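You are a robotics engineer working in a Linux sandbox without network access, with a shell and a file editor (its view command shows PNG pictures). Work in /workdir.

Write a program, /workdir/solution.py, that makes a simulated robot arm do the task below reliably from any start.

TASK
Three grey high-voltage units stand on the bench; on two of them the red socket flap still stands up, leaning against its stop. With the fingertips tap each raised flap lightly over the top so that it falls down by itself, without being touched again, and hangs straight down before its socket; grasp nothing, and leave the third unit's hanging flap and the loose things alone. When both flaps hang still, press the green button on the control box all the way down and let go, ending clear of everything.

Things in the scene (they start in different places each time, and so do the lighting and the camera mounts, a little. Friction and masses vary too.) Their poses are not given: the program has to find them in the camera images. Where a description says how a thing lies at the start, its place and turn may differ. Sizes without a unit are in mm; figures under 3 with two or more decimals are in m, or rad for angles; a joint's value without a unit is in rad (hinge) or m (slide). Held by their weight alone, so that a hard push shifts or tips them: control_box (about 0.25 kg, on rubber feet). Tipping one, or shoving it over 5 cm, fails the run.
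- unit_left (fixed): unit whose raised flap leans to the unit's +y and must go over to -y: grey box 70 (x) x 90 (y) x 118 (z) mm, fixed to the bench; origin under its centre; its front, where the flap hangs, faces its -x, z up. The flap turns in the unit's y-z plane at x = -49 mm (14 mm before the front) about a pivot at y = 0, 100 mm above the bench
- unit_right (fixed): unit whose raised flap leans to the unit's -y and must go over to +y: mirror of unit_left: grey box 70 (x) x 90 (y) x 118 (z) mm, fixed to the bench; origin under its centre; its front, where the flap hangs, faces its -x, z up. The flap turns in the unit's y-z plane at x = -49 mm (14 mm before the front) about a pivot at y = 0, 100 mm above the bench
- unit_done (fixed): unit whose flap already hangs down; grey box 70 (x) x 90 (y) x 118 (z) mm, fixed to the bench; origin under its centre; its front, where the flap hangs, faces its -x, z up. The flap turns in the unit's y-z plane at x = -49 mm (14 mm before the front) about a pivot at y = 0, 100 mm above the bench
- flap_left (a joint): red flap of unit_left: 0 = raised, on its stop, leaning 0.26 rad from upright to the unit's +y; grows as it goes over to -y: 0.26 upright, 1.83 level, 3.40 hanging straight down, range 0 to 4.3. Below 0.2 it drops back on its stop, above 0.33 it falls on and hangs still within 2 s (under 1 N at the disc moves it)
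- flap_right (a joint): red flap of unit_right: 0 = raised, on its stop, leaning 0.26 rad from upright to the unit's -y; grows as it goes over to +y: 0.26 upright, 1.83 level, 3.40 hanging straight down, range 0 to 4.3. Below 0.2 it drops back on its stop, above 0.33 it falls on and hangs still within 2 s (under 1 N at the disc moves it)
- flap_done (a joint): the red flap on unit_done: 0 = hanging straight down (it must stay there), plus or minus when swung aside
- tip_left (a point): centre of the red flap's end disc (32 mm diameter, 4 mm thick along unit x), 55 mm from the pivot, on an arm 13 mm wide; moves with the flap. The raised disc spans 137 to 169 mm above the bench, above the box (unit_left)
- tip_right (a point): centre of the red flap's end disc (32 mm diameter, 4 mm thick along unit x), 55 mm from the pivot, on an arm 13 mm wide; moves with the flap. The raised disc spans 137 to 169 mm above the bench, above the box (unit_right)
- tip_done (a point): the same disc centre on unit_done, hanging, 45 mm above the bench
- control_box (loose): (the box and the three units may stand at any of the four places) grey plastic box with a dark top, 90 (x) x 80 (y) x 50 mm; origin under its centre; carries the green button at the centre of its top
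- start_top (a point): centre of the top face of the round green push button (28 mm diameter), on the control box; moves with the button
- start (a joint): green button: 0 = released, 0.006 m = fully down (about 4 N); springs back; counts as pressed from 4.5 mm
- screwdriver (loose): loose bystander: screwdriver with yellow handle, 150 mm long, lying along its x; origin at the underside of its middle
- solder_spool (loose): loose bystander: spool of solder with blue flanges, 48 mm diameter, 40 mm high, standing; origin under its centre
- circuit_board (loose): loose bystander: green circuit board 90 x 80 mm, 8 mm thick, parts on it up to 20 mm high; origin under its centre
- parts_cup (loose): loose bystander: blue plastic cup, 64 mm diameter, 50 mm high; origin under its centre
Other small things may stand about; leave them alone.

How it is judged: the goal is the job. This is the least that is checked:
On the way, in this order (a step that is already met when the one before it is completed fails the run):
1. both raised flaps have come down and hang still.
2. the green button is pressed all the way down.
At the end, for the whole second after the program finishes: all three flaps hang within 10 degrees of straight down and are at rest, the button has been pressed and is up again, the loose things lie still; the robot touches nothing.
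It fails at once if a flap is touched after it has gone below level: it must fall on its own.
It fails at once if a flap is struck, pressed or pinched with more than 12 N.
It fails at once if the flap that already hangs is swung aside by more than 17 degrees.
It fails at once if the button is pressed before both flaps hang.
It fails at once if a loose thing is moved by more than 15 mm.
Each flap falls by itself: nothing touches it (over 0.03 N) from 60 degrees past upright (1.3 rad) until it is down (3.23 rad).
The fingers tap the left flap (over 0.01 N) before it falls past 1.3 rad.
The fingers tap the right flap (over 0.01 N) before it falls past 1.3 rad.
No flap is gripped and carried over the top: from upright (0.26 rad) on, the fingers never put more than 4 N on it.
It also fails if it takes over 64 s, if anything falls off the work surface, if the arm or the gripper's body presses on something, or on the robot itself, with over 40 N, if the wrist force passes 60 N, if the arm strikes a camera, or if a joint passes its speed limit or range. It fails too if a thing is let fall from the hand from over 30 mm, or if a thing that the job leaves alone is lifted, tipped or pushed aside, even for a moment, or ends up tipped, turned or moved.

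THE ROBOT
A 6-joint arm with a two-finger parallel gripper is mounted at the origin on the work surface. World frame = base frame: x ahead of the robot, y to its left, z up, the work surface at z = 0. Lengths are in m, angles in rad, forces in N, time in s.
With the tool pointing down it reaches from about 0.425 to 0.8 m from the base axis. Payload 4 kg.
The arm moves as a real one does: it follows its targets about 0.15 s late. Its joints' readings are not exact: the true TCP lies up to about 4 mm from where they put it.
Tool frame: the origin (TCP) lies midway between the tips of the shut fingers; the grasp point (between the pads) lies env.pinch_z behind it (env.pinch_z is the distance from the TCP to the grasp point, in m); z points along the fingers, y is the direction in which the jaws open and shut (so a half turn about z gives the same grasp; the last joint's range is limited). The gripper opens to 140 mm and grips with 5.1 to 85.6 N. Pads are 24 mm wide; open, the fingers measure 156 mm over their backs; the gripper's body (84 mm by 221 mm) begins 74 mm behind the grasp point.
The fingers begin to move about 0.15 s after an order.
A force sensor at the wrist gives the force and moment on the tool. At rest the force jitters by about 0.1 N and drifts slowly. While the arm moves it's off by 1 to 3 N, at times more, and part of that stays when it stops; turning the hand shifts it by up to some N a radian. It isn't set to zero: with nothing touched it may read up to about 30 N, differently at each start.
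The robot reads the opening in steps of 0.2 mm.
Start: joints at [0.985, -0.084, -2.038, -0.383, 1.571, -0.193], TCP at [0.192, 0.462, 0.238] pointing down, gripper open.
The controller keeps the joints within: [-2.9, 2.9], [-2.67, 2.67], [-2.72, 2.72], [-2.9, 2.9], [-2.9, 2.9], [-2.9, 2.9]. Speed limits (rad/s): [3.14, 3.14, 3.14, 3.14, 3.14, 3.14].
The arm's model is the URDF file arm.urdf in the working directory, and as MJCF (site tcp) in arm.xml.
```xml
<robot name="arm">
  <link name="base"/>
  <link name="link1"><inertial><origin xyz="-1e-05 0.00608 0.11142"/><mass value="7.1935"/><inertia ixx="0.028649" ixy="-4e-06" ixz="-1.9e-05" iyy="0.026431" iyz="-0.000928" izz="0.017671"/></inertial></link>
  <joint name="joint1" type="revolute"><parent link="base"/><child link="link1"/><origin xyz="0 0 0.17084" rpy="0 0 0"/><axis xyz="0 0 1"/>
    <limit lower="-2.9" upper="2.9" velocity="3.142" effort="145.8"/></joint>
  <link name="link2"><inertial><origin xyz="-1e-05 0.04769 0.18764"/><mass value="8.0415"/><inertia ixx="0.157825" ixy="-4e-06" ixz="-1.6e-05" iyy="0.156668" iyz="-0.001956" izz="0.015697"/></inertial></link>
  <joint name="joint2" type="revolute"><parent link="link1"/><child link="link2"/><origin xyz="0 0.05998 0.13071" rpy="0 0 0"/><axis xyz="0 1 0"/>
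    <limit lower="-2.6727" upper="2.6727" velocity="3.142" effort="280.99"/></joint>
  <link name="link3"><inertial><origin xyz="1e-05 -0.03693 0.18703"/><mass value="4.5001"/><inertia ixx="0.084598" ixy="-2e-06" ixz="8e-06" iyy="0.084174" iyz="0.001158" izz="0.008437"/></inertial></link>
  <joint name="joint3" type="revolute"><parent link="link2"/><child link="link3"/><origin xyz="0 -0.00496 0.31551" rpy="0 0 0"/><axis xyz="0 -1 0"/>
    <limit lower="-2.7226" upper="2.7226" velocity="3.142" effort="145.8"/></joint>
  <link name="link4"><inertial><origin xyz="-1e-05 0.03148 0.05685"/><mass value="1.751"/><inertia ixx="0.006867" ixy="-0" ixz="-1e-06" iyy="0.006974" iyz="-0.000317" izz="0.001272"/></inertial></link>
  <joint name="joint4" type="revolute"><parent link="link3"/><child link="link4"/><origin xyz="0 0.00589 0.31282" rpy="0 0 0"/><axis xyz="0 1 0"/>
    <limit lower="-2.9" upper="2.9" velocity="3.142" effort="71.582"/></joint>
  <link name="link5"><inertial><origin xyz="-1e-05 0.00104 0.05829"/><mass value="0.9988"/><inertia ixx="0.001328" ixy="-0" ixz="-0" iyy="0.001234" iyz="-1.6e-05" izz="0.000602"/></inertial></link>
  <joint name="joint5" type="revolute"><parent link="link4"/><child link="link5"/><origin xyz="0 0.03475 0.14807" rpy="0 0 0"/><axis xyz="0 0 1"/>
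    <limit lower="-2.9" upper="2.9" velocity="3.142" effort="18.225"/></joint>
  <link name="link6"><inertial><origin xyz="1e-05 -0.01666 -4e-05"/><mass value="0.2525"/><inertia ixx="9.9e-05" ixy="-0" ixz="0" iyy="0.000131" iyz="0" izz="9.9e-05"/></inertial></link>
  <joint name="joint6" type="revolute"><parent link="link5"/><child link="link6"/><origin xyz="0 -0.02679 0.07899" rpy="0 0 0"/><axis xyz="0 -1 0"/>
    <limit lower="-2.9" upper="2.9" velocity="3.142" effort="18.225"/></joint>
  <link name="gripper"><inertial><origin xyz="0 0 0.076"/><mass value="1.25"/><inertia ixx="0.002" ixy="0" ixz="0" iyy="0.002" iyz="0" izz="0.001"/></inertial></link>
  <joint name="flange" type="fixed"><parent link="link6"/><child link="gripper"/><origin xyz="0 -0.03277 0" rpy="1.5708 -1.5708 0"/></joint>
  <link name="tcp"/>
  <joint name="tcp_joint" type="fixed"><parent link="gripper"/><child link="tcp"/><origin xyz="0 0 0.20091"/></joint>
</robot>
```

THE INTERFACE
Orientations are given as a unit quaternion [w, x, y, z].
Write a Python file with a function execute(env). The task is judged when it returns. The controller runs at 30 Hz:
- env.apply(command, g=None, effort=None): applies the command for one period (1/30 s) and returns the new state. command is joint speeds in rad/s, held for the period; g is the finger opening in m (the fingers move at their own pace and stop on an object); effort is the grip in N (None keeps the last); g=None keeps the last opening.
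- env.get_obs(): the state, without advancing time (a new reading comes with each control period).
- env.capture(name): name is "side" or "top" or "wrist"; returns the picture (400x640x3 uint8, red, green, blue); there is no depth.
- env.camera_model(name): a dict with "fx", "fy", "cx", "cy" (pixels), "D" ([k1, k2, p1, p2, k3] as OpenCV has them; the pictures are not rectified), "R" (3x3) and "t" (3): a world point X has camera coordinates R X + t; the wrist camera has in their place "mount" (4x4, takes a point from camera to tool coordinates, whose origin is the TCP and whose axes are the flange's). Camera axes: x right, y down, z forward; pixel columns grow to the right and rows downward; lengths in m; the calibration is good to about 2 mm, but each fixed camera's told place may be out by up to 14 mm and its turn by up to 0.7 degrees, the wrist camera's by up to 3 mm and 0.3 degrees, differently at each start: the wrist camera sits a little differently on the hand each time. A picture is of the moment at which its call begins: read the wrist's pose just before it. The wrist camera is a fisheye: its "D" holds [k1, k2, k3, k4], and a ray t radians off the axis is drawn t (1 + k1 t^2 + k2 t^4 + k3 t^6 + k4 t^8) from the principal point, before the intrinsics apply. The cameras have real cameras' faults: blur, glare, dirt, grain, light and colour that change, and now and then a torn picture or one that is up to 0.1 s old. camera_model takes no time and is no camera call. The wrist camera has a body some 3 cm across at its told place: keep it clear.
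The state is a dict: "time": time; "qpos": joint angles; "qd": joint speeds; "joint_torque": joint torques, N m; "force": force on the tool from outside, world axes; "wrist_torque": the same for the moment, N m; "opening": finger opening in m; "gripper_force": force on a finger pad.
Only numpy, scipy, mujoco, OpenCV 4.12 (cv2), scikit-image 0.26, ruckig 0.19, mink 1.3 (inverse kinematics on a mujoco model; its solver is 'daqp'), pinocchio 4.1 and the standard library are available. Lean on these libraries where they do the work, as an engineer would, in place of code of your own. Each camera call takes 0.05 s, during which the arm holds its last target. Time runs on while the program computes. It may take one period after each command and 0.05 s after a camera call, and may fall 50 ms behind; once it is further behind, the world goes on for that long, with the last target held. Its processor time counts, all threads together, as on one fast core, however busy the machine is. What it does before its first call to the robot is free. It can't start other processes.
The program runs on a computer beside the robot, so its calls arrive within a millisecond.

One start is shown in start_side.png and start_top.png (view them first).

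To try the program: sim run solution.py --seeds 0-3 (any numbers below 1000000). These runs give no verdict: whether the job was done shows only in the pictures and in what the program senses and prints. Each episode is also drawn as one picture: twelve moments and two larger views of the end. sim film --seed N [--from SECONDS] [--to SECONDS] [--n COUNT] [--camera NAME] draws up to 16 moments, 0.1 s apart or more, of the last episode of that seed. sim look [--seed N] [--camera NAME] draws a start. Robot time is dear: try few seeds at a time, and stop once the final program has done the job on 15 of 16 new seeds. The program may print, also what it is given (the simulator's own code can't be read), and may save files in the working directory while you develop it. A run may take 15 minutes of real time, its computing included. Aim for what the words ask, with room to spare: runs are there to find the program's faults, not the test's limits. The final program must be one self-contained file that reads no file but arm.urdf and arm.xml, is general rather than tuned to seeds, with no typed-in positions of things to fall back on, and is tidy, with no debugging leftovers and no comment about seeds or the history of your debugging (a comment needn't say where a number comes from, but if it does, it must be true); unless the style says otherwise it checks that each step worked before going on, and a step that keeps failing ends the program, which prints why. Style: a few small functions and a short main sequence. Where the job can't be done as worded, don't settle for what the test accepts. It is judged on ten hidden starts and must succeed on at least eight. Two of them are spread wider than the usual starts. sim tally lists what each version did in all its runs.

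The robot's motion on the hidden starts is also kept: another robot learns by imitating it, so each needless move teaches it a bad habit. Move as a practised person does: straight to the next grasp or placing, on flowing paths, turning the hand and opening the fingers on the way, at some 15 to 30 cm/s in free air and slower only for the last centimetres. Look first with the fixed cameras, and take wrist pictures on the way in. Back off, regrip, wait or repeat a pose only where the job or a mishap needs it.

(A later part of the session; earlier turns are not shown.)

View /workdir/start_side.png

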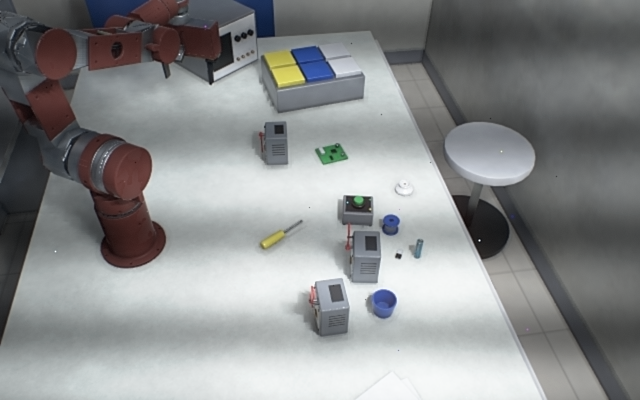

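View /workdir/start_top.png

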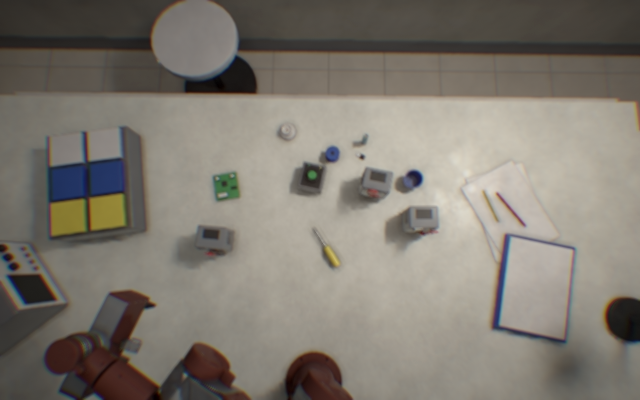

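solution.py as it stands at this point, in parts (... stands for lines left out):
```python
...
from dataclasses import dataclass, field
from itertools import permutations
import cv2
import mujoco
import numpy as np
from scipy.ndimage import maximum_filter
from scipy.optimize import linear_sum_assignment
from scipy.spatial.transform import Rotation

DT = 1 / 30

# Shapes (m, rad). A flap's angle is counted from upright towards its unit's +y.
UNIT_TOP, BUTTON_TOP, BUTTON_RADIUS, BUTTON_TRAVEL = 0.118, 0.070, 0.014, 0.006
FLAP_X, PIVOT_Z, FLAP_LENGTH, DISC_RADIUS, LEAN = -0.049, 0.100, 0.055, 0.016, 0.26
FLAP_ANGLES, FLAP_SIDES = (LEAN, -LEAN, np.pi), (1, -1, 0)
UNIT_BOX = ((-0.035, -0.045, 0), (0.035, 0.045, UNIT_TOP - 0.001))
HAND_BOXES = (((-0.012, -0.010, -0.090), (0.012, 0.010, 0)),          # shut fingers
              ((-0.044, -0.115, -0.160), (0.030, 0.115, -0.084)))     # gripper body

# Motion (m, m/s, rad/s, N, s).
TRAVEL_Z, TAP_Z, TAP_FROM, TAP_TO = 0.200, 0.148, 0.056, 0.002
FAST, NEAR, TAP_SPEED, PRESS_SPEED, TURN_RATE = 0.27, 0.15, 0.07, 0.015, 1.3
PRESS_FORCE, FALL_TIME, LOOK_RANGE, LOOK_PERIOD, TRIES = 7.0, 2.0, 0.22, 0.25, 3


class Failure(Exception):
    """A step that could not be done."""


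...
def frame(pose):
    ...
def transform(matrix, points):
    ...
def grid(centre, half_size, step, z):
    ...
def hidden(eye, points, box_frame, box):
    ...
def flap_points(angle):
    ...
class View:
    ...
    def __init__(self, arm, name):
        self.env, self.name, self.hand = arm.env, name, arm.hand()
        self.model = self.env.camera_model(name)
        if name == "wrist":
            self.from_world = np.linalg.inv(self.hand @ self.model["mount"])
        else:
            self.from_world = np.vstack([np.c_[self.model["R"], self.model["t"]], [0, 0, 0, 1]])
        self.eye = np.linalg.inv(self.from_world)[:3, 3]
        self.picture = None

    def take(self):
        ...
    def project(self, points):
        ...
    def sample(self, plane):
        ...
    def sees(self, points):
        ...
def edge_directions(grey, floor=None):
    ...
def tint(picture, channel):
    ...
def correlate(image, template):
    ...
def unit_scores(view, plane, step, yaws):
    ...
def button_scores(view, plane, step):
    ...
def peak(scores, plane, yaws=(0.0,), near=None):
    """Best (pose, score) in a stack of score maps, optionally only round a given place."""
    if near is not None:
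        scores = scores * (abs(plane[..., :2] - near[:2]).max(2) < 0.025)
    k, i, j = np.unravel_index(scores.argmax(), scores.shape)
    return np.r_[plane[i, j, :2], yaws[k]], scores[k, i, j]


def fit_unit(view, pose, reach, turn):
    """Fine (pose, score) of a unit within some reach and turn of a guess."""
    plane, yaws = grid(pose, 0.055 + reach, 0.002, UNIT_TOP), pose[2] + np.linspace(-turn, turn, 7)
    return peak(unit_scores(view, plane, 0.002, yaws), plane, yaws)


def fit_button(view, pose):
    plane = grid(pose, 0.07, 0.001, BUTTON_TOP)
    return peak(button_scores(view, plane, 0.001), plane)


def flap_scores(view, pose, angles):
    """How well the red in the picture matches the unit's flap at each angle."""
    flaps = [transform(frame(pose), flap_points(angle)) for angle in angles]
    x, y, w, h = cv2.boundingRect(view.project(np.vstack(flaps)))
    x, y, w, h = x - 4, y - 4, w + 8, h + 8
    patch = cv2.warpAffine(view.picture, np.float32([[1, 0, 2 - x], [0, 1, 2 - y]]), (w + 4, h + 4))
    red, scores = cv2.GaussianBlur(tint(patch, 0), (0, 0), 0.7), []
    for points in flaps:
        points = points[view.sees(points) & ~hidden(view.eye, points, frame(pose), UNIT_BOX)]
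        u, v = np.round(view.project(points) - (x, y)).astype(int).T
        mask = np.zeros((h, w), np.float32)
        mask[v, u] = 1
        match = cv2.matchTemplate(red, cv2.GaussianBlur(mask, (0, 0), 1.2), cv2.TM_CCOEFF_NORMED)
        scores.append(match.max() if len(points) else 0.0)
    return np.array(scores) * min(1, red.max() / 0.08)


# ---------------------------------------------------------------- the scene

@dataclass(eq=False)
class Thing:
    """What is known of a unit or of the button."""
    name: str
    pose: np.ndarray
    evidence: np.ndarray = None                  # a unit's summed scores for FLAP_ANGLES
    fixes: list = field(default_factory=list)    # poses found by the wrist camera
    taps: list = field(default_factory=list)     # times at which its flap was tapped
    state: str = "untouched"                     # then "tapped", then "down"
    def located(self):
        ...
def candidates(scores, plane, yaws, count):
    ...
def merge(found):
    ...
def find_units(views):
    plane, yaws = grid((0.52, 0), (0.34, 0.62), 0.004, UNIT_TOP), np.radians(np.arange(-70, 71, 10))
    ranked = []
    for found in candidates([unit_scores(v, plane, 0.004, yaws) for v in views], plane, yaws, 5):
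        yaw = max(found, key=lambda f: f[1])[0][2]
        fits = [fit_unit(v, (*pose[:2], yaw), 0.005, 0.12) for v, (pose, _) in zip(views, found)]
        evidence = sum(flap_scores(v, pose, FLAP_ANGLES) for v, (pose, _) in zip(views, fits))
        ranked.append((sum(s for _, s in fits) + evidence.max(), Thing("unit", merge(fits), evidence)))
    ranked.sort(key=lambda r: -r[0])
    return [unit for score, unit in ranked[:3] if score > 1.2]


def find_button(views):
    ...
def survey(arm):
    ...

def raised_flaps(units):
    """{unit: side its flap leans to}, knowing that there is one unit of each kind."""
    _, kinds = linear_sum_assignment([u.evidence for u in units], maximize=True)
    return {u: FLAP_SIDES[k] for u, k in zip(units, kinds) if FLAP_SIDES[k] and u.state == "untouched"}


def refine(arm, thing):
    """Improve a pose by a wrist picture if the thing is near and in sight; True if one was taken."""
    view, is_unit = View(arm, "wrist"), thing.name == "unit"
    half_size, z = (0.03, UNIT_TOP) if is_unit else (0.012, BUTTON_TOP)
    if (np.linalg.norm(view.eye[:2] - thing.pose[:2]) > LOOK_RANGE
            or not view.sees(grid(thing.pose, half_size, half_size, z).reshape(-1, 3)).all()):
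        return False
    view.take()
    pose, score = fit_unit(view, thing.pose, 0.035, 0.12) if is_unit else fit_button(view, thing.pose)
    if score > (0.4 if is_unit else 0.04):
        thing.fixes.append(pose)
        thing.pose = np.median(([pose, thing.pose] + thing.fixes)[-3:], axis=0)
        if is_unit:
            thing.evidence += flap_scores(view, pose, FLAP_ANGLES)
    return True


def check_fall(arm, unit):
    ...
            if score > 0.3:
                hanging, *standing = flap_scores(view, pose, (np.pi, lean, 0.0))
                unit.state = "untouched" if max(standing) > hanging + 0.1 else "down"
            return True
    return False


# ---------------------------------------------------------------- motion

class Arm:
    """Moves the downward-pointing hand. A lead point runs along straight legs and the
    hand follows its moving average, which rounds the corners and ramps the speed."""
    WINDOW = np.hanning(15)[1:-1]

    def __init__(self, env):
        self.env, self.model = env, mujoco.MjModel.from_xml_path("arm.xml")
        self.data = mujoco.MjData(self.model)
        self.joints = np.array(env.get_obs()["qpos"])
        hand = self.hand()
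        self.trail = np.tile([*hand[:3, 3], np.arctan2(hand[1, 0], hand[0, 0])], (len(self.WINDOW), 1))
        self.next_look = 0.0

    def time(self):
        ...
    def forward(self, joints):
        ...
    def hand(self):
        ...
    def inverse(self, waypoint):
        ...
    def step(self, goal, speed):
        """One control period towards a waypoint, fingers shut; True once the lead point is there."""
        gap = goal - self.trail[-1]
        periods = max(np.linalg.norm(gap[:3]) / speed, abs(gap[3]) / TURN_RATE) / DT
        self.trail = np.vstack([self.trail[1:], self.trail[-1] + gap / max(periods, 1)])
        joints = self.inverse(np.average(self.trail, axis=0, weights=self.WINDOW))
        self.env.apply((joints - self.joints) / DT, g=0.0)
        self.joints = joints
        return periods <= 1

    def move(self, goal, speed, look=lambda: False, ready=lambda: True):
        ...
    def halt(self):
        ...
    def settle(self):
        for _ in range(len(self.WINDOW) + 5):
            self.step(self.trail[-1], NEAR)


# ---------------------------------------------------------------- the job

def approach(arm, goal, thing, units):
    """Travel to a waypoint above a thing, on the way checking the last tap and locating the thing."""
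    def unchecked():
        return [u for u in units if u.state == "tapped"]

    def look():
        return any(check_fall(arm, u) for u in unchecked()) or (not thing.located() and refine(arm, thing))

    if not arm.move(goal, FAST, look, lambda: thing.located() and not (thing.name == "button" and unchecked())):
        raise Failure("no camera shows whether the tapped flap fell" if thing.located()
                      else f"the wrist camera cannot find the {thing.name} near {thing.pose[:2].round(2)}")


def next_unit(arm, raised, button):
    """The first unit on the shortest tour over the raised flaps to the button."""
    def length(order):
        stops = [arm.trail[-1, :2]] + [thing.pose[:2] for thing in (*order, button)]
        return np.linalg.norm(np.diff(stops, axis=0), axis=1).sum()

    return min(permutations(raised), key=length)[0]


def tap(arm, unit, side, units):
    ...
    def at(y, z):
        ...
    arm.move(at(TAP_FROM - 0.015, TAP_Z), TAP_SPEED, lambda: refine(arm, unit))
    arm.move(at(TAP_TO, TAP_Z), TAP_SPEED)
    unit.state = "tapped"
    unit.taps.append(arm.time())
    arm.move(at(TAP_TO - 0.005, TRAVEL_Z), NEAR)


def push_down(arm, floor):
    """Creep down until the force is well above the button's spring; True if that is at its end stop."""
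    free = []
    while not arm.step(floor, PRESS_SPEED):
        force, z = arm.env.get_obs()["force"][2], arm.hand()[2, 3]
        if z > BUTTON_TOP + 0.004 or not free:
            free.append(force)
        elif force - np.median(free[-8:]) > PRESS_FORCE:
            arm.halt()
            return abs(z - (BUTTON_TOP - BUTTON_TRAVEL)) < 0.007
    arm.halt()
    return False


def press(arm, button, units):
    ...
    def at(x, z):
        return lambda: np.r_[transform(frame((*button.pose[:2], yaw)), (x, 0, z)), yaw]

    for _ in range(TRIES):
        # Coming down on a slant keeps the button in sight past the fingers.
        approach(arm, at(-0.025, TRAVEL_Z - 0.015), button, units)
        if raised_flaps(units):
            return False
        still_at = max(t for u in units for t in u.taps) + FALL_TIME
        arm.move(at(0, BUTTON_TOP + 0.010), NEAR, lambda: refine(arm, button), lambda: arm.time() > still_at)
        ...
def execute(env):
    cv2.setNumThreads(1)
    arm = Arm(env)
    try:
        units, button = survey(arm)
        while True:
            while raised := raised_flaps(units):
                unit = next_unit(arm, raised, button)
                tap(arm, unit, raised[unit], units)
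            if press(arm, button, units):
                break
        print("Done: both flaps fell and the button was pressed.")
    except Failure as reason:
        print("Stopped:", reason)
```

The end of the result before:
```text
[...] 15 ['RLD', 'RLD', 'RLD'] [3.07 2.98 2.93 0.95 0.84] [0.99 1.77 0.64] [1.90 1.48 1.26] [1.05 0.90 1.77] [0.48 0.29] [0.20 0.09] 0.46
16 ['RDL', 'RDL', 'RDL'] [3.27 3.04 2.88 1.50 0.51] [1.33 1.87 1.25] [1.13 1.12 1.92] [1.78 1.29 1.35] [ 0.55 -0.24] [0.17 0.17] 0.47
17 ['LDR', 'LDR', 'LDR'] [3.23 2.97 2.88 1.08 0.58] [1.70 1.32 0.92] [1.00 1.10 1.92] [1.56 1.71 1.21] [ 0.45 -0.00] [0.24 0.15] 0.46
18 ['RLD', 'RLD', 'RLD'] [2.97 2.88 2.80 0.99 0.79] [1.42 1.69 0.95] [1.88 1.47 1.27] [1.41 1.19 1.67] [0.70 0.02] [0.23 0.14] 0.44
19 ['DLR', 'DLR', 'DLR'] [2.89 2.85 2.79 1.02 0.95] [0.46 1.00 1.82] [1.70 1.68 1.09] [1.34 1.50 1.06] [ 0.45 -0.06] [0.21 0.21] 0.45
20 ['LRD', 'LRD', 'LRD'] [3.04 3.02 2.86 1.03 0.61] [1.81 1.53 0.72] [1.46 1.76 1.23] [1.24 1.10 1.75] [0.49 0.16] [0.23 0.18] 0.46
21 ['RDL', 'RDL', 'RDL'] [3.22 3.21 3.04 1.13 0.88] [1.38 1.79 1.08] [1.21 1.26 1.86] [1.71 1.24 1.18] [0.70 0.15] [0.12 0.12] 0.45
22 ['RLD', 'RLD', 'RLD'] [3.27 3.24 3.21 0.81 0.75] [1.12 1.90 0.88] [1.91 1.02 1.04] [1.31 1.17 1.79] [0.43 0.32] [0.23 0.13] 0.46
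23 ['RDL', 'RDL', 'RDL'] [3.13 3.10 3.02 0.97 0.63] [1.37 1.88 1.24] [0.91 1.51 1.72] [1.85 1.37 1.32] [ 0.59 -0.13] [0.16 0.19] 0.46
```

```bash
cd /workdir; cat > dbg_tail.py <<'E'

import pickle, time as _t
np.set_printoptions(precision=3,suppress=True,linewidth=200)
_L={'steps':[],'views':[]};_last={}
def _wrap(n):
    f=globals()[n]
    def g(*a,**k):
        r=f(*a,**k);_last[n]=r;_last['cam']=a[0].name;return r
    globals()[n]=g
for _n in('fit_unit','fit_button','flap_scores'):_wrap(_n)
def _wrap2(n):
    f=globals()[n]
    def g(arm,th):
        _last.clear();t=arm.time();h=arm.hand()[:3,3];p=th.pose.copy();r=f(arm,th)
        if r:print('%.2f'%t,n,_last.pop('cam'),'hand',h,'was',p,*[(v[0],round(float(v[1]),2)) if isinstance(v,tuple) else v for v in _last.values()],th.state if n=='check_fall' else '')
        return r
    globals()[n]=g
_wrap2('refine');_wrap2('check_fall')
_st=Arm.step
def _step(s,g,v):
    r=_st(s,g,v);o=s.env.get_obs();_L['steps'].append(np.r_[o['time'],s.hand()[:3,3],o['force'],v,np.average(s.trail,axis=0,weights=s.WINDOW),r]);return r
Arm.step=_step
_tk=View.take
def _take(s):
    t=s.env.get_obs()['time'];_tk(s);_L['views'].append((t,s.name,s.hand,s.model,s.picture));return s
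View.take=_take
_sv=survey
def survey(arm):
    r=_sv(arm);_last2[:]=[arm,*r];return r
_last2=[]
_ex=execute
def execute(env):
    _ex(env);arm,units,b=_last2
    _L['units']=[u.pose for u in units];_L['taps']=[t for u in units for t in u.taps]
    vs=[View(arm,n).take() for n in('top','side')]
    _L['views']=[(*v[:4],(v[4]*150).clip(0,255).astype('u1')) for v in _L['views']]
    pickle.dump(_L,open('data/last.pkl','wb'))
E
cat > summ.py <<'E'
import pickle,numpy as np,sys
L=pickle.load(open(f'data/r{sys.argv[1]}.pkl','rb'));S=np.array(L['steps']);dt=np.diff(S[:,0]);i=np.where(S[:,7]<.03)[0]
if len(i):
    f=S[i[0]:,6]-np.median(S[i[0]+8:i[0]+18,6]);j=i[0]+f.argmax();c=i[0]+np.argmax(S[i[0]:,3]<.072)
    print('   >> end %.1f s, max dt %.3f, press peak %.1f N, zmin %.4f, tap->touch %.2f s, waits %d'%(S[-1,0],dt.max(),f.max(),S[:,3].min(),S[c,0]-max(L['taps']),(S[1:-20,12]*S[:-21,12]).sum()))
E
cat > go.sh <<'E'
cat solution.py dbg_tail.py > dbg.py
for s in "$@"; do sim run dbg.py --seeds $s | grep -v -e '^1 run' -e printed:; mv data/last.pkl data/r$s.pkl; python3 summ.py $s; done
E
bash go.sh 0 11
```

```text
seed 0: ran (13.54 s, 0.44 s of it while the program computed)
  peaks (forces smoothed over 0.04 s; joint_speed as a share of its limit): {'wrist_N': 2.18, 'joint_speed': 0.39}
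    2.44 refine wrist hand [0.463 0.139 0.215] was [0.642 0.027 0.326] (array([0.648, 0.025, 0.326]), 0.64) [0.779 0.931 0.433] 
    2.76 refine wrist hand [0.509 0.083 0.211] was [0.648 0.025 0.326] (array([0.648, 0.025, 0.326]), 0.62) [0.8   0.941 0.502] 
    3.14 refine wrist hand [0.568 0.016 0.206] was [0.648 0.025 0.326] (array([0.648, 0.025, 0.326]), 0.71) [0.433 0.93  0.457] 
    3.46 refine wrist hand [ 0.61  -0.033  0.198] was [0.648 0.025 0.326] (array([0.646, 0.025, 0.326]), 0.72) [0.166 0.905 0.252] 
    3.77 refine wrist hand [ 0.62  -0.044  0.168] was [0.648 0.025 0.326] (array([0.646, 0.025, 0.326]), 0.71) [0.148 0.845 0.265] 
    5.49 check_fall wrist hand [0.551 0.012 0.203] was [0.646 0.025 0.326] (array([0.646, 0.027, 0.326]), 0.73) [0.956 0.664 0.853] down
    5.81 refine wrist hand [0.522 0.012 0.203] was [ 0.54  -0.059 -0.389] (array([ 0.544, -0.061, -0.389]), 0.6) [0.816 0.167 0.241] 
    6.12 refine wrist hand [0.518 0.011 0.202] was [ 0.544 -0.061 -0.389] (array([ 0.544, -0.061, -0.389]), 0.63) [0.851 0.147 0.272] 
    6.44 refine wrist hand [0.522 0.009 0.2  ] was [ 0.544 -0.061 -0.389] (array([ 0.544, -0.061, -0.389]), 0.63) [0.809 0.131 0.239] 
    6.76 refine wrist hand [0.522 0.009 0.172] was [ 0.544 -0.061 -0.389] (array([ 0.544, -0.061, -0.389]), 0.63) [0.848 0.132 0.286] 
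    8.61 refine wrist hand [ 0.484 -0.169  0.196] was [ 0.481 -0.382  0.   ] (array([ 0.482, -0.382,  0.   ]), 0.24) 
    8.93 refine wrist hand [ 0.475 -0.241  0.192] was [ 0.482 -0.382  0.   ] (array([ 0.481, -0.384,  0.   ]), 0.22) 
    Stopped: no camera shows whether the tapped flap fell
seed 0 drawn, picture: /workdir/pics/film_28_0.png
seed 11: ran (15.02 s, 0.46 s of it while the program computed)
  peaks (forces smoothed over 0.04 s; joint_speed as a share of its limit): {'wrist_N': 12.39, 'joint_speed': 0.31}
    3.23 refine wrist hand [ 0.325 -0.152  0.209] was [ 0.359 -0.364 -0.648] (array([ 0.359, -0.372, -0.648]), 0.81) [0.928 0.525 0.337] 
    3.54 refine wrist hand [ 0.34  -0.224  0.206] was [ 0.359 -0.372 -0.648] (array([ 0.359, -0.37 , -0.648]), 0.8) [0.932 0.703 0.471] 
    3.86 refine wrist hand [ 0.352 -0.285  0.201] was [ 0.359 -0.372 -0.648] (array([ 0.359, -0.37 , -0.648]), 0.73) [0.849 0.171 0.118] 
    4.17 refine wrist hand [ 0.355 -0.299  0.174] was [ 0.359 -0.37  -0.648] (array([ 0.359, -0.37 , -0.648]), 0.66) [0.865 0.124 0.185] 
    5.89 check_fall wrist hand [ 0.35  -0.262  0.202] was [ 0.359 -0.37  -0.648] (array([ 0.359, -0.37 , -0.628]), 0.76) [0.796 0.571 0.5  ] down
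    6.47 refine wrist hand [ 0.4   -0.127  0.202] was [ 0.51  -0.011 -0.698] (array([ 0.512, -0.021, -0.738]), 0.61) [0.311 0.39  0.341] 
    6.79 refine wrist hand [ 0.425 -0.06   0.202] was [ 0.512 -0.021 -0.738] (array([ 0.512, -0.021, -0.698]), 0.69) [0.192 0.944 0.243] 
    7.11 refine wrist hand [ 0.439 -0.032  0.2  ] was [ 0.512 -0.021 -0.738] (array([ 0.512, -0.021, -0.698]), 0.74) [0.181 0.893 0.311] 
    7.42 refine wrist hand [ 0.44  -0.031  0.172] was [ 0.512 -0.021 -0.698] (array([ 0.512, -0.021, -0.698]), 0.78) [0.148 0.928 0.318] 
    9.14 check_fall wrist hand [0.465 0.1   0.198] was [ 0.512 -0.021 -0.698] (array([ 0.512, -0.019, -0.678]), 0.74) [0.766 0.491 0.62 ] down
    10.09 refine wrist hand [0.429 0.341 0.188] was [0.437 0.39  0.   ] (array([0.453, 0.387, 0.   ]), 0.21) 
    10.41 refine wrist hand [0.422 0.398 0.185] was [0.453 0.387 0.   ] (array([0.453, 0.387, 0.   ]), 0.17) 
    10.72 refine wrist hand [0.434 0.404 0.184] was [0.453 0.387 0.   ] (array([0.453, 0.387, 0.   ]), 0.16) 
    11.04 refine wrist hand [0.441 0.4   0.158] was [0.453 0.387 0.   ] (array([0.453, 0.387, 0.   ]), 0.17) 
    Done: both flaps fell and the button was pressed.
seed 11 drawn, picture: /workdir/pics/film_29_11.png
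   >> end 13.6 s, max dt 0.083, press peak 11.6 N, zmin 0.0676, tap->touch 4.18 s, waits 15
```

View /workdir/pics/film_29_11.png

```bash
cd /workdir; sim film --seed 0 --from 6.9 --to 9.9 --n 16 --camera wrist; python3 - <<'E'
import pickle,numpy as np
np.set_printoptions(precision=4,suppress=True,linewidth=200)
S=np.array(pickle.load(open('data/r11.pkl','rb'))['steps']);i=np.where(S[:,7]<.03)[0]
print(S[i[0]:i[-1]+18][:,[0,3,10,4,5,6,7]])
E
```

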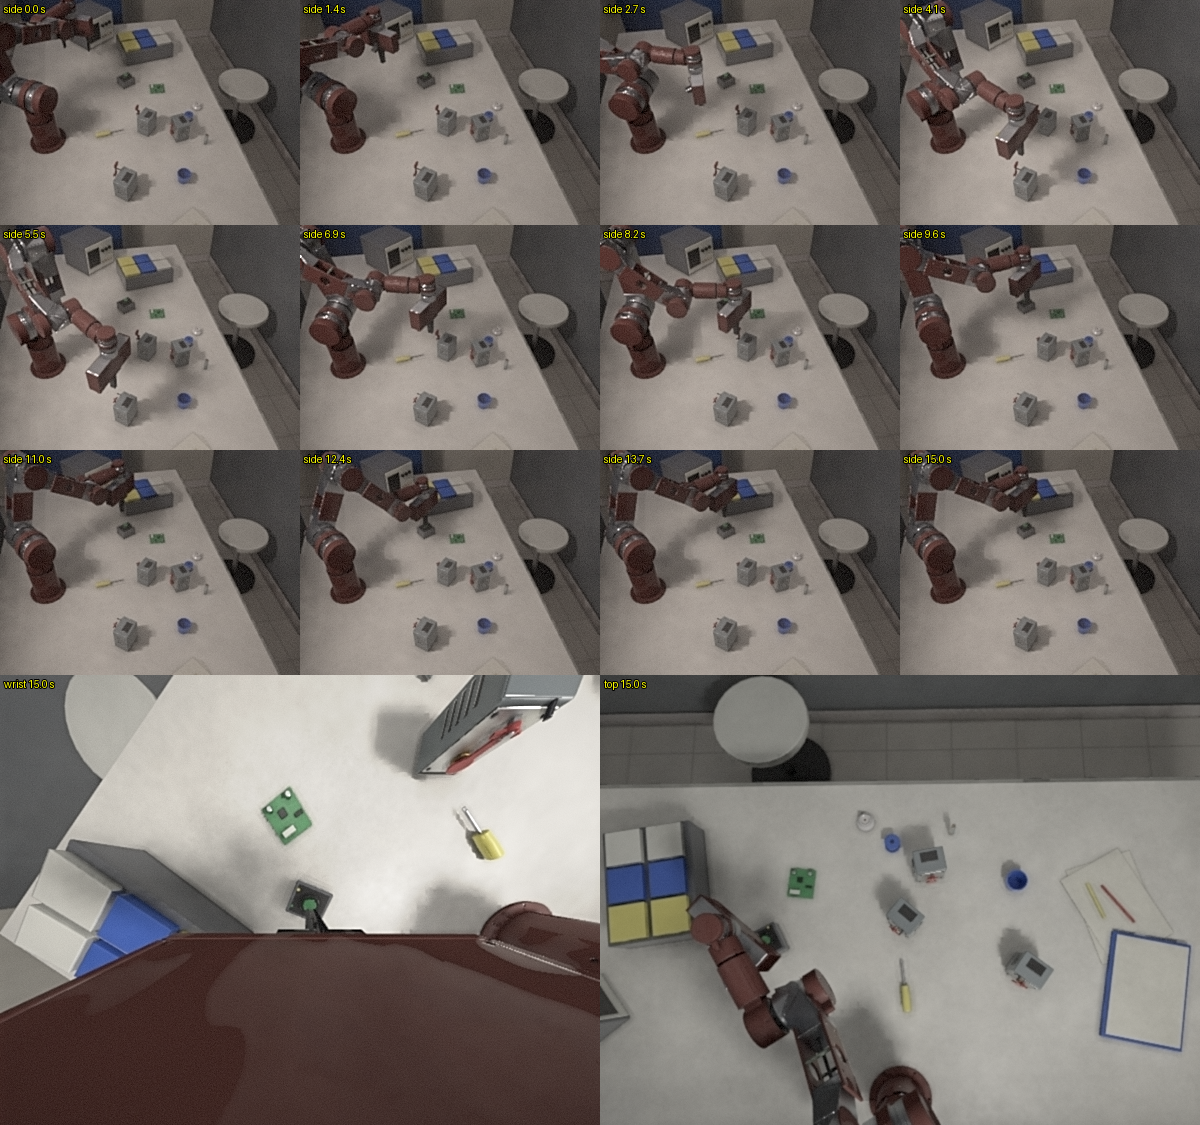

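```text
picture: /workdir/pics/part_0_0.png
[[ 11.325    0.1239   0.1024  -5.5001   4.4024  -4.0778   0.015 ]
 [ 11.3583   0.1189   0.0978  -6.4091   4.2482  -3.8635   0.015 ]
 [ 11.3917   0.1139   0.0935  -7.1593   3.7973  -4.3989   0.015 ]
 [ 11.425    0.109    0.0896  -7.7427   3.6793  -5.0344   0.015 ]
 [ 11.4583   0.1042   0.0863  -6.1994   4.668   -5.3577   0.015 ]
 [ 11.4917   0.0997   0.0836  -6.6863   3.9887  -4.9129   0.015 ]
 [ 11.525    0.0954   0.0815  -6.8116   4.0402  -5.4524   0.015 ]
 [ 11.5583   0.0915   0.08    -6.4681   3.8226  -5.432    0.015 ]
 [ 11.5917   0.0881   0.0789  -6.571    3.8916  -6.0972   0.015 ]
 [ 11.625    0.0853   0.0781  -6.1093   4.0019  -5.2323   0.015 ]
 [ 11.6583   0.0831   0.0775  -6.1697   3.6681  -5.7287   0.015 ]
 [ 11.6917   0.0816   0.077   -5.6149   4.0019  -5.4904   0.015 ]
 [ 11.725    0.0806   0.0765  -5.7328   4.1068  -4.8418   0.015 ]
 [ 11.7583   0.0799   0.076   -5.5952   4.0561  -4.3954   0.015 ]
 [ 11.7917   0.0795   0.0755  -5.7809   3.8033  -4.4324   0.015 ]
 [ 11.825    0.079    0.075   -5.8575   3.8832  -4.1843   0.015 ]
 [ 11.8583   0.0786   0.0745  -6.5657   4.3218  -4.1829   0.015 ]
 [ 11.8917   0.0781   0.074   -6.3822   3.9441  -4.3451   0.015 ]
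 [ 11.925    0.0775   0.0735  -6.4342   4.3351  -4.6031   0.015 ]
 [ 11.9583   0.077    0.073   -6.2808   3.9286  -4.196    0.015 ]
 [ 11.9917   0.0764   0.0725  -6.1208   4.6694  -4.2753   0.015 ]
 [ 12.025    0.0758   0.072   -6.1574   4.3779  -3.8532   0.015 ]
 [ 12.0583   0.0752   0.0715  -6.4798   4.2134  -4.1095   0.015 ]
 [ 12.0917   0.0746   0.071   -6.1394   4.2503  -4.1328   0.015 ]
 [ 12.125    0.0741   0.0705  -5.8189   4.2106  -3.9525   0.015 ]
 [ 12.1583   0.0736   0.07    -6.6973   3.9422  -2.7306   0.015 ]
 [ 12.1917   0.0731   0.0695  -7.1008   3.7719  -3.1191   0.015 ]
 [ 12.225    0.0726   0.069   -7.4167   3.0207  -2.4974   0.015 ]
 [ 12.2583   0.0721   0.0685  -7.2356   3.1351  -2.5634   0.015 ]
 [ 12.2917   0.0716   0.068   -7.5772   3.2386  -2.3078   0.015 ]
 [ 12.325    0.0711   0.0675  -7.396    3.4914  -2.2202   0.015 ]
 [ 12.3583   0.0706   0.067   -7.8283   3.3074  -1.6145   0.015 ]
 [ 12.3917   0.0701   0.0665  -7.7515   2.9556  -1.9172   0.015 ]
 [ 12.425    0.0696   0.066   -7.8372   3.1572  -1.3517   0.015 ]
 [ 12.4583   0.0691   0.0655  -8.1029   3.4252  -1.1851   0.015 ]
 [ 12.4917   0.0686   0.065   -8.2264   2.937   -0.6824   0.015 ]
 [ 12.525    0.0681   0.0645  -8.7243   2.9929  -0.5651   0.015 ]
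 [ 12.5583   0.0676   0.064  -10.8761   1.5767   4.6242   0.015 ]
 [ 12.5917   0.0677   0.064   -9.024    2.2395   2.5894   0.15  ]
 [ 12.625    0.0676   0.0642 -10.558    1.5456   6.6527   0.15  ]
 [ 12.6583   0.0676   0.0647 -11.7133   1.3502   6.9777   0.15  ]
 [ 12.6917   0.0676   0.0655 -10.3117   1.2923   6.447    0.15  ]
 [ 12.725    0.0676   0.067  -10.1237   1.6644   6.2464   0.15  ]
 [ 12.7583   0.0676   0.0691  -9.76     2.0919   5.8265   0.15  ]
 [ 12.7917   0.0678   0.072   -5.6021   4.6347   1.0631   0.15  ]
 [ 12.825    0.0681   0.0755  -3.8499   6.3196  -1.4375   0.15  ]
 [ 12.8583   0.0688   0.0797  -4.8542   5.6318  -2.1286   0.15  ]
 [ 12.8917   0.0703   0.0842  -4.4314   5.1228  -2.6907   0.15  ]
 [ 12.925    0.0725   0.089   -5.6373   4.7062  -4.1407   0.15  ]
 [ 12.9583   0.0754   0.094   -6.0234   3.9539  -5.175    0.15  ]
 [ 12.9917   0.0788   0.099   -6.8994   3.1816  -5.6928   0.15  ]
 [ 13.025    0.083    0.104   -6.3963   3.2072  -5.3015   0.15  ]
 [ 13.0583   0.0878   0.1088  -6.8824   4.1619  -4.7827   0.15  ]
 [ 13.0917   0.0929   0.1134  -6.4277   3.4576  -3.9817   0.15  ]
 [ 13.125    0.098    0.1176  -6.7681   3.7093  -3.7423   0.15  ]]
```

View /workdir/pics/part_0_0.png

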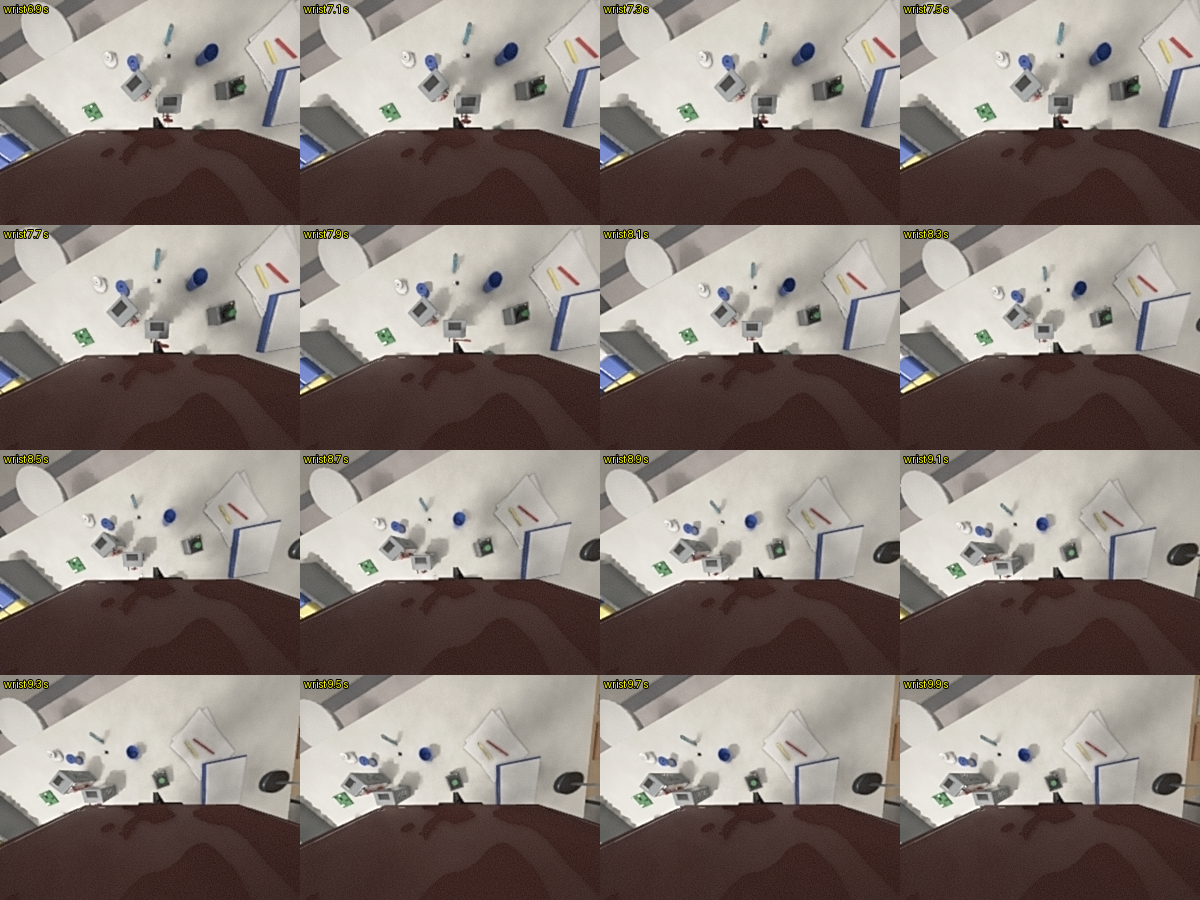

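```bash
cd /workdir; python3 - <<'E'
s=open('solution.py').read()
def rep(a,b):
    global s
    assert s.count(a)==1,a
    s=s.replace(a,b)
def between(a,b,new):
    global s
    i,j=s.index(a),s.index(b); s=s[:i]+new+s[j:]
rep("0.118, 0.070, 0.014, 0.006","0.118, 0.072, 0.014, 0.006")
rep("PRESS_FORCE, FALL_TIME, LOOK_RANGE, LOOK_PERIOD, TRIES = 7.0, 2.0, 0.22, 0.25, 3",
"""INNER_REACH, PRESS_FORCE, COLLISION_FORCE = 0.425, 8.0, 35.0
FALL_TIME, STILL_TIME, LOOK_RANGE, LOOK_PERIOD, TRIES = 0.65, 2.0, 0.22, 0.25, 3""")
rep('self.env, self.name, self.hand = arm.env, name, arm.hand()','self.env, self.name, self.hand, self.time = arm.env, name, arm.hand(), arm.time()')
rep('''state: str = "untouched"                     # then "tapped", then "down"''','''state: str = "as found"                      # then "tapped", then "down"''')
between("def refine(","# ---------------------------------------------------------------- motion",'''def in_sight(view, thing):
    half_size, z = (0.03, UNIT_TOP) if thing.name == "unit" else (0.012, BUTTON_TOP)
    return (np.linalg.norm(view.eye[:2] - thing.pose[:2]) < LOOK_RANGE
            and view.sees(grid(thing.pose, half_size, half_size, z).reshape(-1, 3)).all())


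def check_fall(view, unit, pose):
    """Note whether a tapped flap has fallen, if the place where it stood is in plain view."""
    lean = FLAP_ANGLES[unit.evidence[:2].argmax()]
    if view.sees(transform(frame(pose), flap_points(lean))).mean() > 0.8:
        hanging, *standing = flap_scores(view, pose, (np.pi, lean, 0.0))
        unit.state = "as found" if max(standing) > max(0.65, hanging + 0.1) else "down"


def observe(view, thing):
    """Update a thing's pose, and what is known of its flap, from a wrist picture."""
    is_unit = thing.name == "unit"
    pose, score = fit_unit(view, thing.pose, 0.035) if is_unit else fit_button(view, thing.pose)
    if score < (0.4 if is_unit else 0.04):
        return
    thing.fixes.append(pose)
    thing.pose = np.median(([pose, thing.pose] + thing.fixes)[-3:], axis=0)
    if thing.taps:
        check_fall(view, thing, pose)
    elif is_unit:
        thing.evidence += flap_scores(view, pose, FLAP_ANGLES)


def look(arm, wanted, others=()):
    """If a wanted thing is in sight, take a wrist picture, use it for the others too and return True."""
    view = View(arm, "wrist")
    if not any(in_sight(view, thing) for thing in wanted):
        return False
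    view.take()
    for thing in (*wanted, *others):
        if in_sight(view, thing):
            observe(view, thing)
    return True


''')
rep('u.state == "untouched"','u.state == "as found"')
rep('''def fit_unit(view, pose, reach, turn):
    """Fine (pose, score) of a unit within some reach and turn of a guess."""''','''def fit_unit(view, pose, reach):
    """Fine (pose, score) of a unit within some reach of a guess."""''')
rep("np.linspace(-turn, turn, 7)","np.linspace(-0.12, 0.12, 7)")
rep("0.005, 0.12) for v","0.005) for v")
rep('''def fit_button(view, pose):
''','''def fit_button(view, pose):
    """Fine (pose, score) of the button near a guess."""
''')
rep("        self.next_look = 0.0\n",'        self.rest_force, self.next_look = np.array(env.get_obs()["force"]), 0.0\n')
between("        self.trail = np.vstack([self.trail[1:]","    def halt",'''        lead = self.trail[-1] + gap / max(periods, 1)
        closest = min(INNER_REACH, np.hypot(*goal[:2]), np.hypot(*self.trail[-1, :2]))
        lead[:2] *= max(1, closest / np.hypot(*lead[:2]))    # skirts the arm's own base
        self.trail = np.vstack([self.trail[1:], lead])
        joints = self.inverse(np.average(self.trail, axis=0, weights=self.WINDOW))
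        state = self.env.apply((joints - self.joints) / DT, g=0.0)
        self.joints = joints
        if np.linalg.norm(state["force"] - self.rest_force) > COLLISION_FORCE:
            raise Failure("the hand ran into something")
        return periods <= 1

    def move(self, goal, speed, watch=lambda: False, ready=lambda: True):
        """Run to goal(), which watch() may improve on the way. If not ready() there, wait a little."""
        patience = 2.0
        while patience > 0:
            arrived = self.step(goal(), speed)
            if self.time() >= self.next_look and watch():
                self.next_look = self.time() + LOOK_PERIOD
            if arrived and ready():
                return True
            patience -= DT * arrived
        return False

''')
between("def approach(","def next_unit",'''def approach(arm, goal, target, units, button):
    """Travel to a waypoint above a thing, on the way checking the last tap and locating what is to come."""
    fallen_at = last_tap(units) + FALL_TIME

    def watch():
        wanted = [u for u in units if u.state == "tapped"] + ([] if target.located() else [target])
        later = [t for t in (*raised_flaps(units), button) if t is not target and not t.located()]
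        return arm.time() >= fallen_at and look(arm, wanted, later)

    if not arm.move(goal, FAST, watch, lambda: target.located() and arm.time() > fallen_at + DT):
        raise Failure(f"the wrist camera cannot find the {target.name} near {target.pose[:2].round(2)}")
    for unit in units:
        if unit.state == "tapped":    # not seen to have fallen, so it is visited again
            unit.state = "as found"


def last_tap(units):
    return max((time for unit in units for time in unit.taps), default=-np.inf)


''')
between("def tap(","def push_down",'''def tap(arm, unit, units, button):
    """Dip the fingertips beside the raised disc, nudge it past upright and draw away as it falls."""
    side = raised_flaps(units)[unit]

    def at(y, z, back=0.0):
        return lambda: np.r_[transform(frame(unit.pose), (FLAP_X - back, side * y, z)), unit.pose[2]]

    if len(unit.taps) == TRIES:
        raise Failure(f"the flap near {unit.pose[:2].round(2)} was not seen to fall after {TRIES} taps")
    if unit.taps:
        unit.fixes.clear()
    approach(arm, at(TAP_FROM, TRAVEL_Z), unit, units, button)
    if raised_flaps(units).get(unit) != side:    # the closer look tells otherwise
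        return
    arm.move(at(TAP_FROM, TAP_Z), NEAR, lambda: look(arm, [unit]))
    arm.move(at(TAP_FROM - 0.015, TAP_Z), TAP_SPEED, lambda: look(arm, [unit]))
    arm.move(at(TAP_TO, TAP_Z), TAP_SPEED)
    unit.state = "tapped"
    unit.taps.append(arm.time())
    arm.move(at(TAP_TO - 0.005, TRAVEL_Z, back=0.015), NEAR)


''')
rep("approach(arm, at(-0.025, TRAVEL_Z - 0.015), button, units)","approach(arm, at(-0.025, TRAVEL_Z - 0.015), button, units, button)")
rep("still_at = max(t for u in units for t in u.taps) + FALL_TIME","still_at = last_tap(units) + STILL_TIME")
rep("lambda: refine(arm, button)","lambda: look(arm, [button])")
rep('''                unit = next_unit(arm, raised, button)
                tap(arm, unit, raised[unit], units)
''','''                tap(arm, next_unit(arm, raised, button), units, button)
''')
open('solution.py','w').write(s)
s=open('dbg_tail.py').read()
between("def _wrap2","_st=Arm",'''_ob=observe
def observe(v,th):
    _last.clear();p=th.pose.copy();_ob(v,th);_last.pop('cam')
    print('%.2f'%v.time,th.name,'z %.3f'%v.hand[2,3],p,*['d %s s %.2f'%(np.round((x[0]-p)*1000).astype(int),x[1]) if isinstance(x,tuple) else x.round(2) for x in _last.values()],th.state if th.taps else '')
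''')
open('dbg_tail.py','w').write(s)
E
sed -i 's/<.072/<.075/' summ.py; bash go.sh 0 16 19 22
```

```text
seed 0: ran (13.78 s, 0.45 s of it while the program computed)
  peaks (forces smoothed over 0.04 s; joint_speed as a share of its limit): {'wrist_N': 12.46, 'joint_speed': 0.39}
    2.45 unit z 0.215 [0.642 0.027 0.326] d [6 0 0] s 0.65 [0.77 0.93 0.39] 
    2.77 unit z 0.211 [0.648 0.027 0.326] d [ 0 -2  0] s 0.61 [0.8  0.94 0.5 ] 
    3.15 unit z 0.206 [0.648 0.027 0.326] d [ 0 -2  0] s 0.72 [0.45 0.93 0.45] 
    3.47 unit z 0.198 [0.648 0.025 0.326] d [-2  0  0] s 0.67 [0.07 0.88 0.32] 
    3.78 unit z 0.168 [0.648 0.025 0.326] d [-2  0  0] s 0.69 [0.13 0.82 0.26] 
    5.13 unit z 0.194 [0.646 0.025 0.326] d [0 0 0] s 0.68 [0.81 0.39 0.41] down
    5.55 unit z 0.203 [ 0.54  -0.059 -0.389] d [ 4 -2  0] s 0.60 [0.35 0.34 0.22] 
    5.87 unit z 0.203 [ 0.544 -0.061 -0.389] d [0 0 0] s 0.60 [0.82 0.18 0.27] 
    6.18 unit z 0.200 [ 0.544 -0.061 -0.389] d [0 0 0] s 0.63 [0.81 0.13 0.23] 
    6.50 unit z 0.172 [ 0.544 -0.061 -0.389] d [0 0 0] s 0.62 [0.85 0.14 0.28] 
    7.85 unit z 0.193 [ 0.544 -0.061 -0.389] d [0 0 0] s 0.75 [0.83 0.4  0.41] down
    8.40 button z 0.195 [ 0.481 -0.382  0.   ] d [ 1 -7  0] s 0.23 
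    8.72 button z 0.192 [ 0.482 -0.389  0.   ] d [0 6 0] s 0.22 
    9.03 button z 0.189 [ 0.482 -0.389  0.   ] d [-1  6  0] s 0.19 
    9.35 button z 0.184 [ 0.482 -0.383  0.   ] d [-2  0  0] s 0.19 
    9.67 button z 0.158 [ 0.481 -0.383  0.   ] d [1 0 0] s 0.22 
    Done: both flaps fell and the button was pressed.
seed 0 drawn, picture: /workdir/pics/film_30_0.png
   >> end 12.4 s, max dt 0.083, press peak 12.1 N, zmin 0.0676, tap->touch 3.67 s, waits 13
seed 16: ran (14.03 s, 0.43 s of it while the program computed)
  peaks (forces smoothed over 0.04 s; joint_speed as a share of its limit): {'wrist_N': 15.76, 'joint_speed': 0.2}
    1.10 unit z 0.229 [0.326 0.347 0.535] d [ 4 10  0] s 0.70 [0.46 0.57 0.36] 
    1.42 unit z 0.217 [0.33  0.357 0.535] d [  4  -8 -40] s 0.68 [0.31 0.87 0.31] 
    1.73 unit z 0.205 [0.33  0.357 0.535] d [-2  0  0] s 0.70 [0.14 0.91 0.26] 
    2.05 unit z 0.200 [0.33  0.357 0.535] d [-2  0  0] s 0.71 [0.15 0.91 0.28] 
    2.37 unit z 0.172 [0.328 0.357 0.535] d [0 0 0] s 0.70 [0.15 0.9  0.26] 
    3.72 unit z 0.193 [0.328 0.357 0.535] d [0 0 0] s 0.69 [0.82 0.35 0.37] down
    6.17 unit z 0.201 [ 0.354 -0.372 -0.326] d [0 8 0] s 0.70 [0.19 0.18 0.04] 
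    6.17 button z 0.201 [ 0.549 -0.236  0.   ] d [0 9 0] s 0.21 
    6.48 unit z 0.201 [ 0.354 -0.364 -0.326] d [0 0 0] s 0.62 [0.9  0.32 0.24] 
    6.48 button z 0.201 [ 0.549 -0.227  0.   ] d [-1  0  0] s 0.23 
    6.80 unit z 0.199 [ 0.354 -0.364 -0.326] d [ 0 -2  0] s 0.66 [0.93 0.16 0.27] 
    7.12 unit z 0.172 [ 0.354 -0.364 -0.326] d [0 2 0] s 0.64 [0.96 0.23 0.36] 
    8.47 unit z 0.192 [ 0.354 -0.364 -0.326] d [0 2 0] s 0.72 [0.73 0.42 0.42] down
    9.25 button z 0.190 [ 0.549 -0.227  0.   ] d [0 2 0] s 0.23 
    9.57 button z 0.182 [ 0.549 -0.227  0.   ] d [0 1 0] s 0.20 
    9.88 button z 0.152 [ 0.549 -0.226  0.   ] d [0 0 0] s 0.21 
    Done: both flaps fell and the button was pressed.
seed 16 drawn, picture: /workdir/pics/film_31_16.png
   >> end 12.6 s, max dt 0.083, press peak 15.5 N, zmin 0.0675, tap->touch 3.23 s, waits 12
seed 19: ran (14.01 s, 0.42 s of it while the program computed)
  peaks (forces smoothed over 0.04 s; joint_speed as a share of its limit): {'wrist_N': 17.63, 'joint_speed': 0.23}
    1.52 unit z 0.219 [ 0.482  0.206 -0.08 ] d [-2 -6  0] s 0.72 [0.87 0.5  0.3 ] 
    1.84 unit z 0.209 [ 0.48  0.2  -0.08] d [  4 -18 -80] s 0.69 [0.91 0.68 0.47] 
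    2.16 unit z 0.202 [ 0.48  0.2  -0.08] d [0 0 0] s 0.74 [0.93 0.23 0.25] 
    2.48 unit z 0.200 [ 0.48  0.2  -0.08] d [0 0 0] s 0.75 [0.93 0.21 0.26] 
    2.79 unit z 0.172 [ 0.48  0.2  -0.08] d [0 0 0] s 0.74 [0.94 0.16 0.23] 
    4.14 unit z 0.193 [ 0.48  0.2  -0.08] d [ 0 -4  0] s 0.71 [0.57 0.35 0.38] down
    5.62 unit z 0.201 [ 0.495 -0.365  0.095] d [ -8 -10   0] s 0.65 [0.49 0.9  0.32] 
    5.62 button z 0.201 [ 0.452 -0.064  0.   ] d [-5 -8  0] s 0.24 
    5.94 unit z 0.201 [ 0.487 -0.375  0.095] d [0 0 0] s 0.57 [0.4  0.92 0.41] 
    5.94 button z 0.201 [ 0.447 -0.072  0.   ] d [-1 -2  0] s 0.25 
    6.39 unit z 0.201 [ 0.487 -0.375  0.095] d [-2  0  0] s 0.63 [0.43 0.93 0.28] 
    6.71 unit z 0.197 [ 0.487 -0.375  0.095] d [ -2   2 -40] s 0.71 [0.07 0.91 0.22] 
    7.03 unit z 0.168 [ 0.485 -0.375  0.095] d [0 2 0] s 0.75 [0.18 0.89 0.28] 
    8.38 unit z 0.194 [ 0.485 -0.373  0.095] d [0 0 0] s 0.65 [0.76 0.43 0.43] down
    9.29 button z 0.193 [ 0.447 -0.072  0.   ] d [-1  1  0] s 0.25 
    9.61 button z 0.186 [ 0.446 -0.072  0.   ] d [0 1 0] s 0.26 
    9.93 button z 0.156 [ 0.446 -0.071  0.   ] d [0 0 0] s 0.22 
    Done: both flaps fell and the button was pressed.
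seed 19 drawn, picture: /workdir/pics/film_32_19.png
   >> end 12.6 s, max dt 0.083, press peak 16.8 N, zmin 0.0674, tap->touch 3.37 s, waits 10
seed 22: ran (11.97 s, 0.45 s of it while the program computed)
  peaks (forces smoothed over 0.04 s; joint_speed as a share of its limit): {'wrist_N': 16.48, 'joint_speed': 0.19}
    2.38 unit z 0.211 [0.611 0.038 0.618] d [ 6 -4  0] s 0.78 [0.95 0.64 0.27] 
    2.38 unit z 0.211 [0.557 0.179 0.718] d [ 6 -6  0] s 0.76 [0.56 0.87 0.49] 
    2.38 button z 0.211 [0.423 0.319 0.   ] d [ 9 -4  0] s 0.30 
    2.70 unit z 0.206 [0.617 0.034 0.618] d [ 0 -2  0] s 0.78 [0.97 0.46 0.35] 
    2.70 unit z 0.206 [0.563 0.173 0.718] d [ 0 -2  0] s 0.84 [0.3  0.93 0.53] 
    2.70 button z 0.206 [0.432 0.315 0.   ] d [ 0 -1  0] s 0.32 
    3.02 unit z 0.200 [0.617 0.034 0.618] d [ 2 -4  0] s 0.77 [0.97 0.3  0.37] 
    3.33 unit z 0.173 [0.617 0.032 0.618] d [0 0 0] s 0.76 [0.98 0.23 0.34] 
    4.68 unit z 0.193 [0.617 0.032 0.618] d [0 0 0] s 0.83 [0.81 0.42 0.42] down
    5.00 unit z 0.201 [0.563 0.173 0.718] d [-4 16 40] s 0.79 [0.41 0.94 0.44] 
    5.32 unit z 0.186 [0.563 0.173 0.718] d [ 0 -2  0] s 0.82 [0.19 0.97 0.36] 
    6.73 unit z 0.193 [0.563 0.171 0.718] d [-2  4  0] s 0.82 [0.76 0.42 0.45] down
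    7.25 button z 0.192 [0.432 0.315 0.   ] d [0 2 0] s 0.29 
    7.57 button z 0.185 [0.432 0.315 0.   ] d [0 3 0] s 0.29 
    7.88 button z 0.153 [0.432 0.317 0.   ] d [0 1 0] s 0.30 
    Done: both flaps fell and the button was pressed.
seed 22 drawn, picture: /workdir/pics/film_33_22.png
   >> end 10.6 s, max dt 0.083, press peak 16.0 N, zmin 0.0675, tap->touch 2.97 s, waits 2
```

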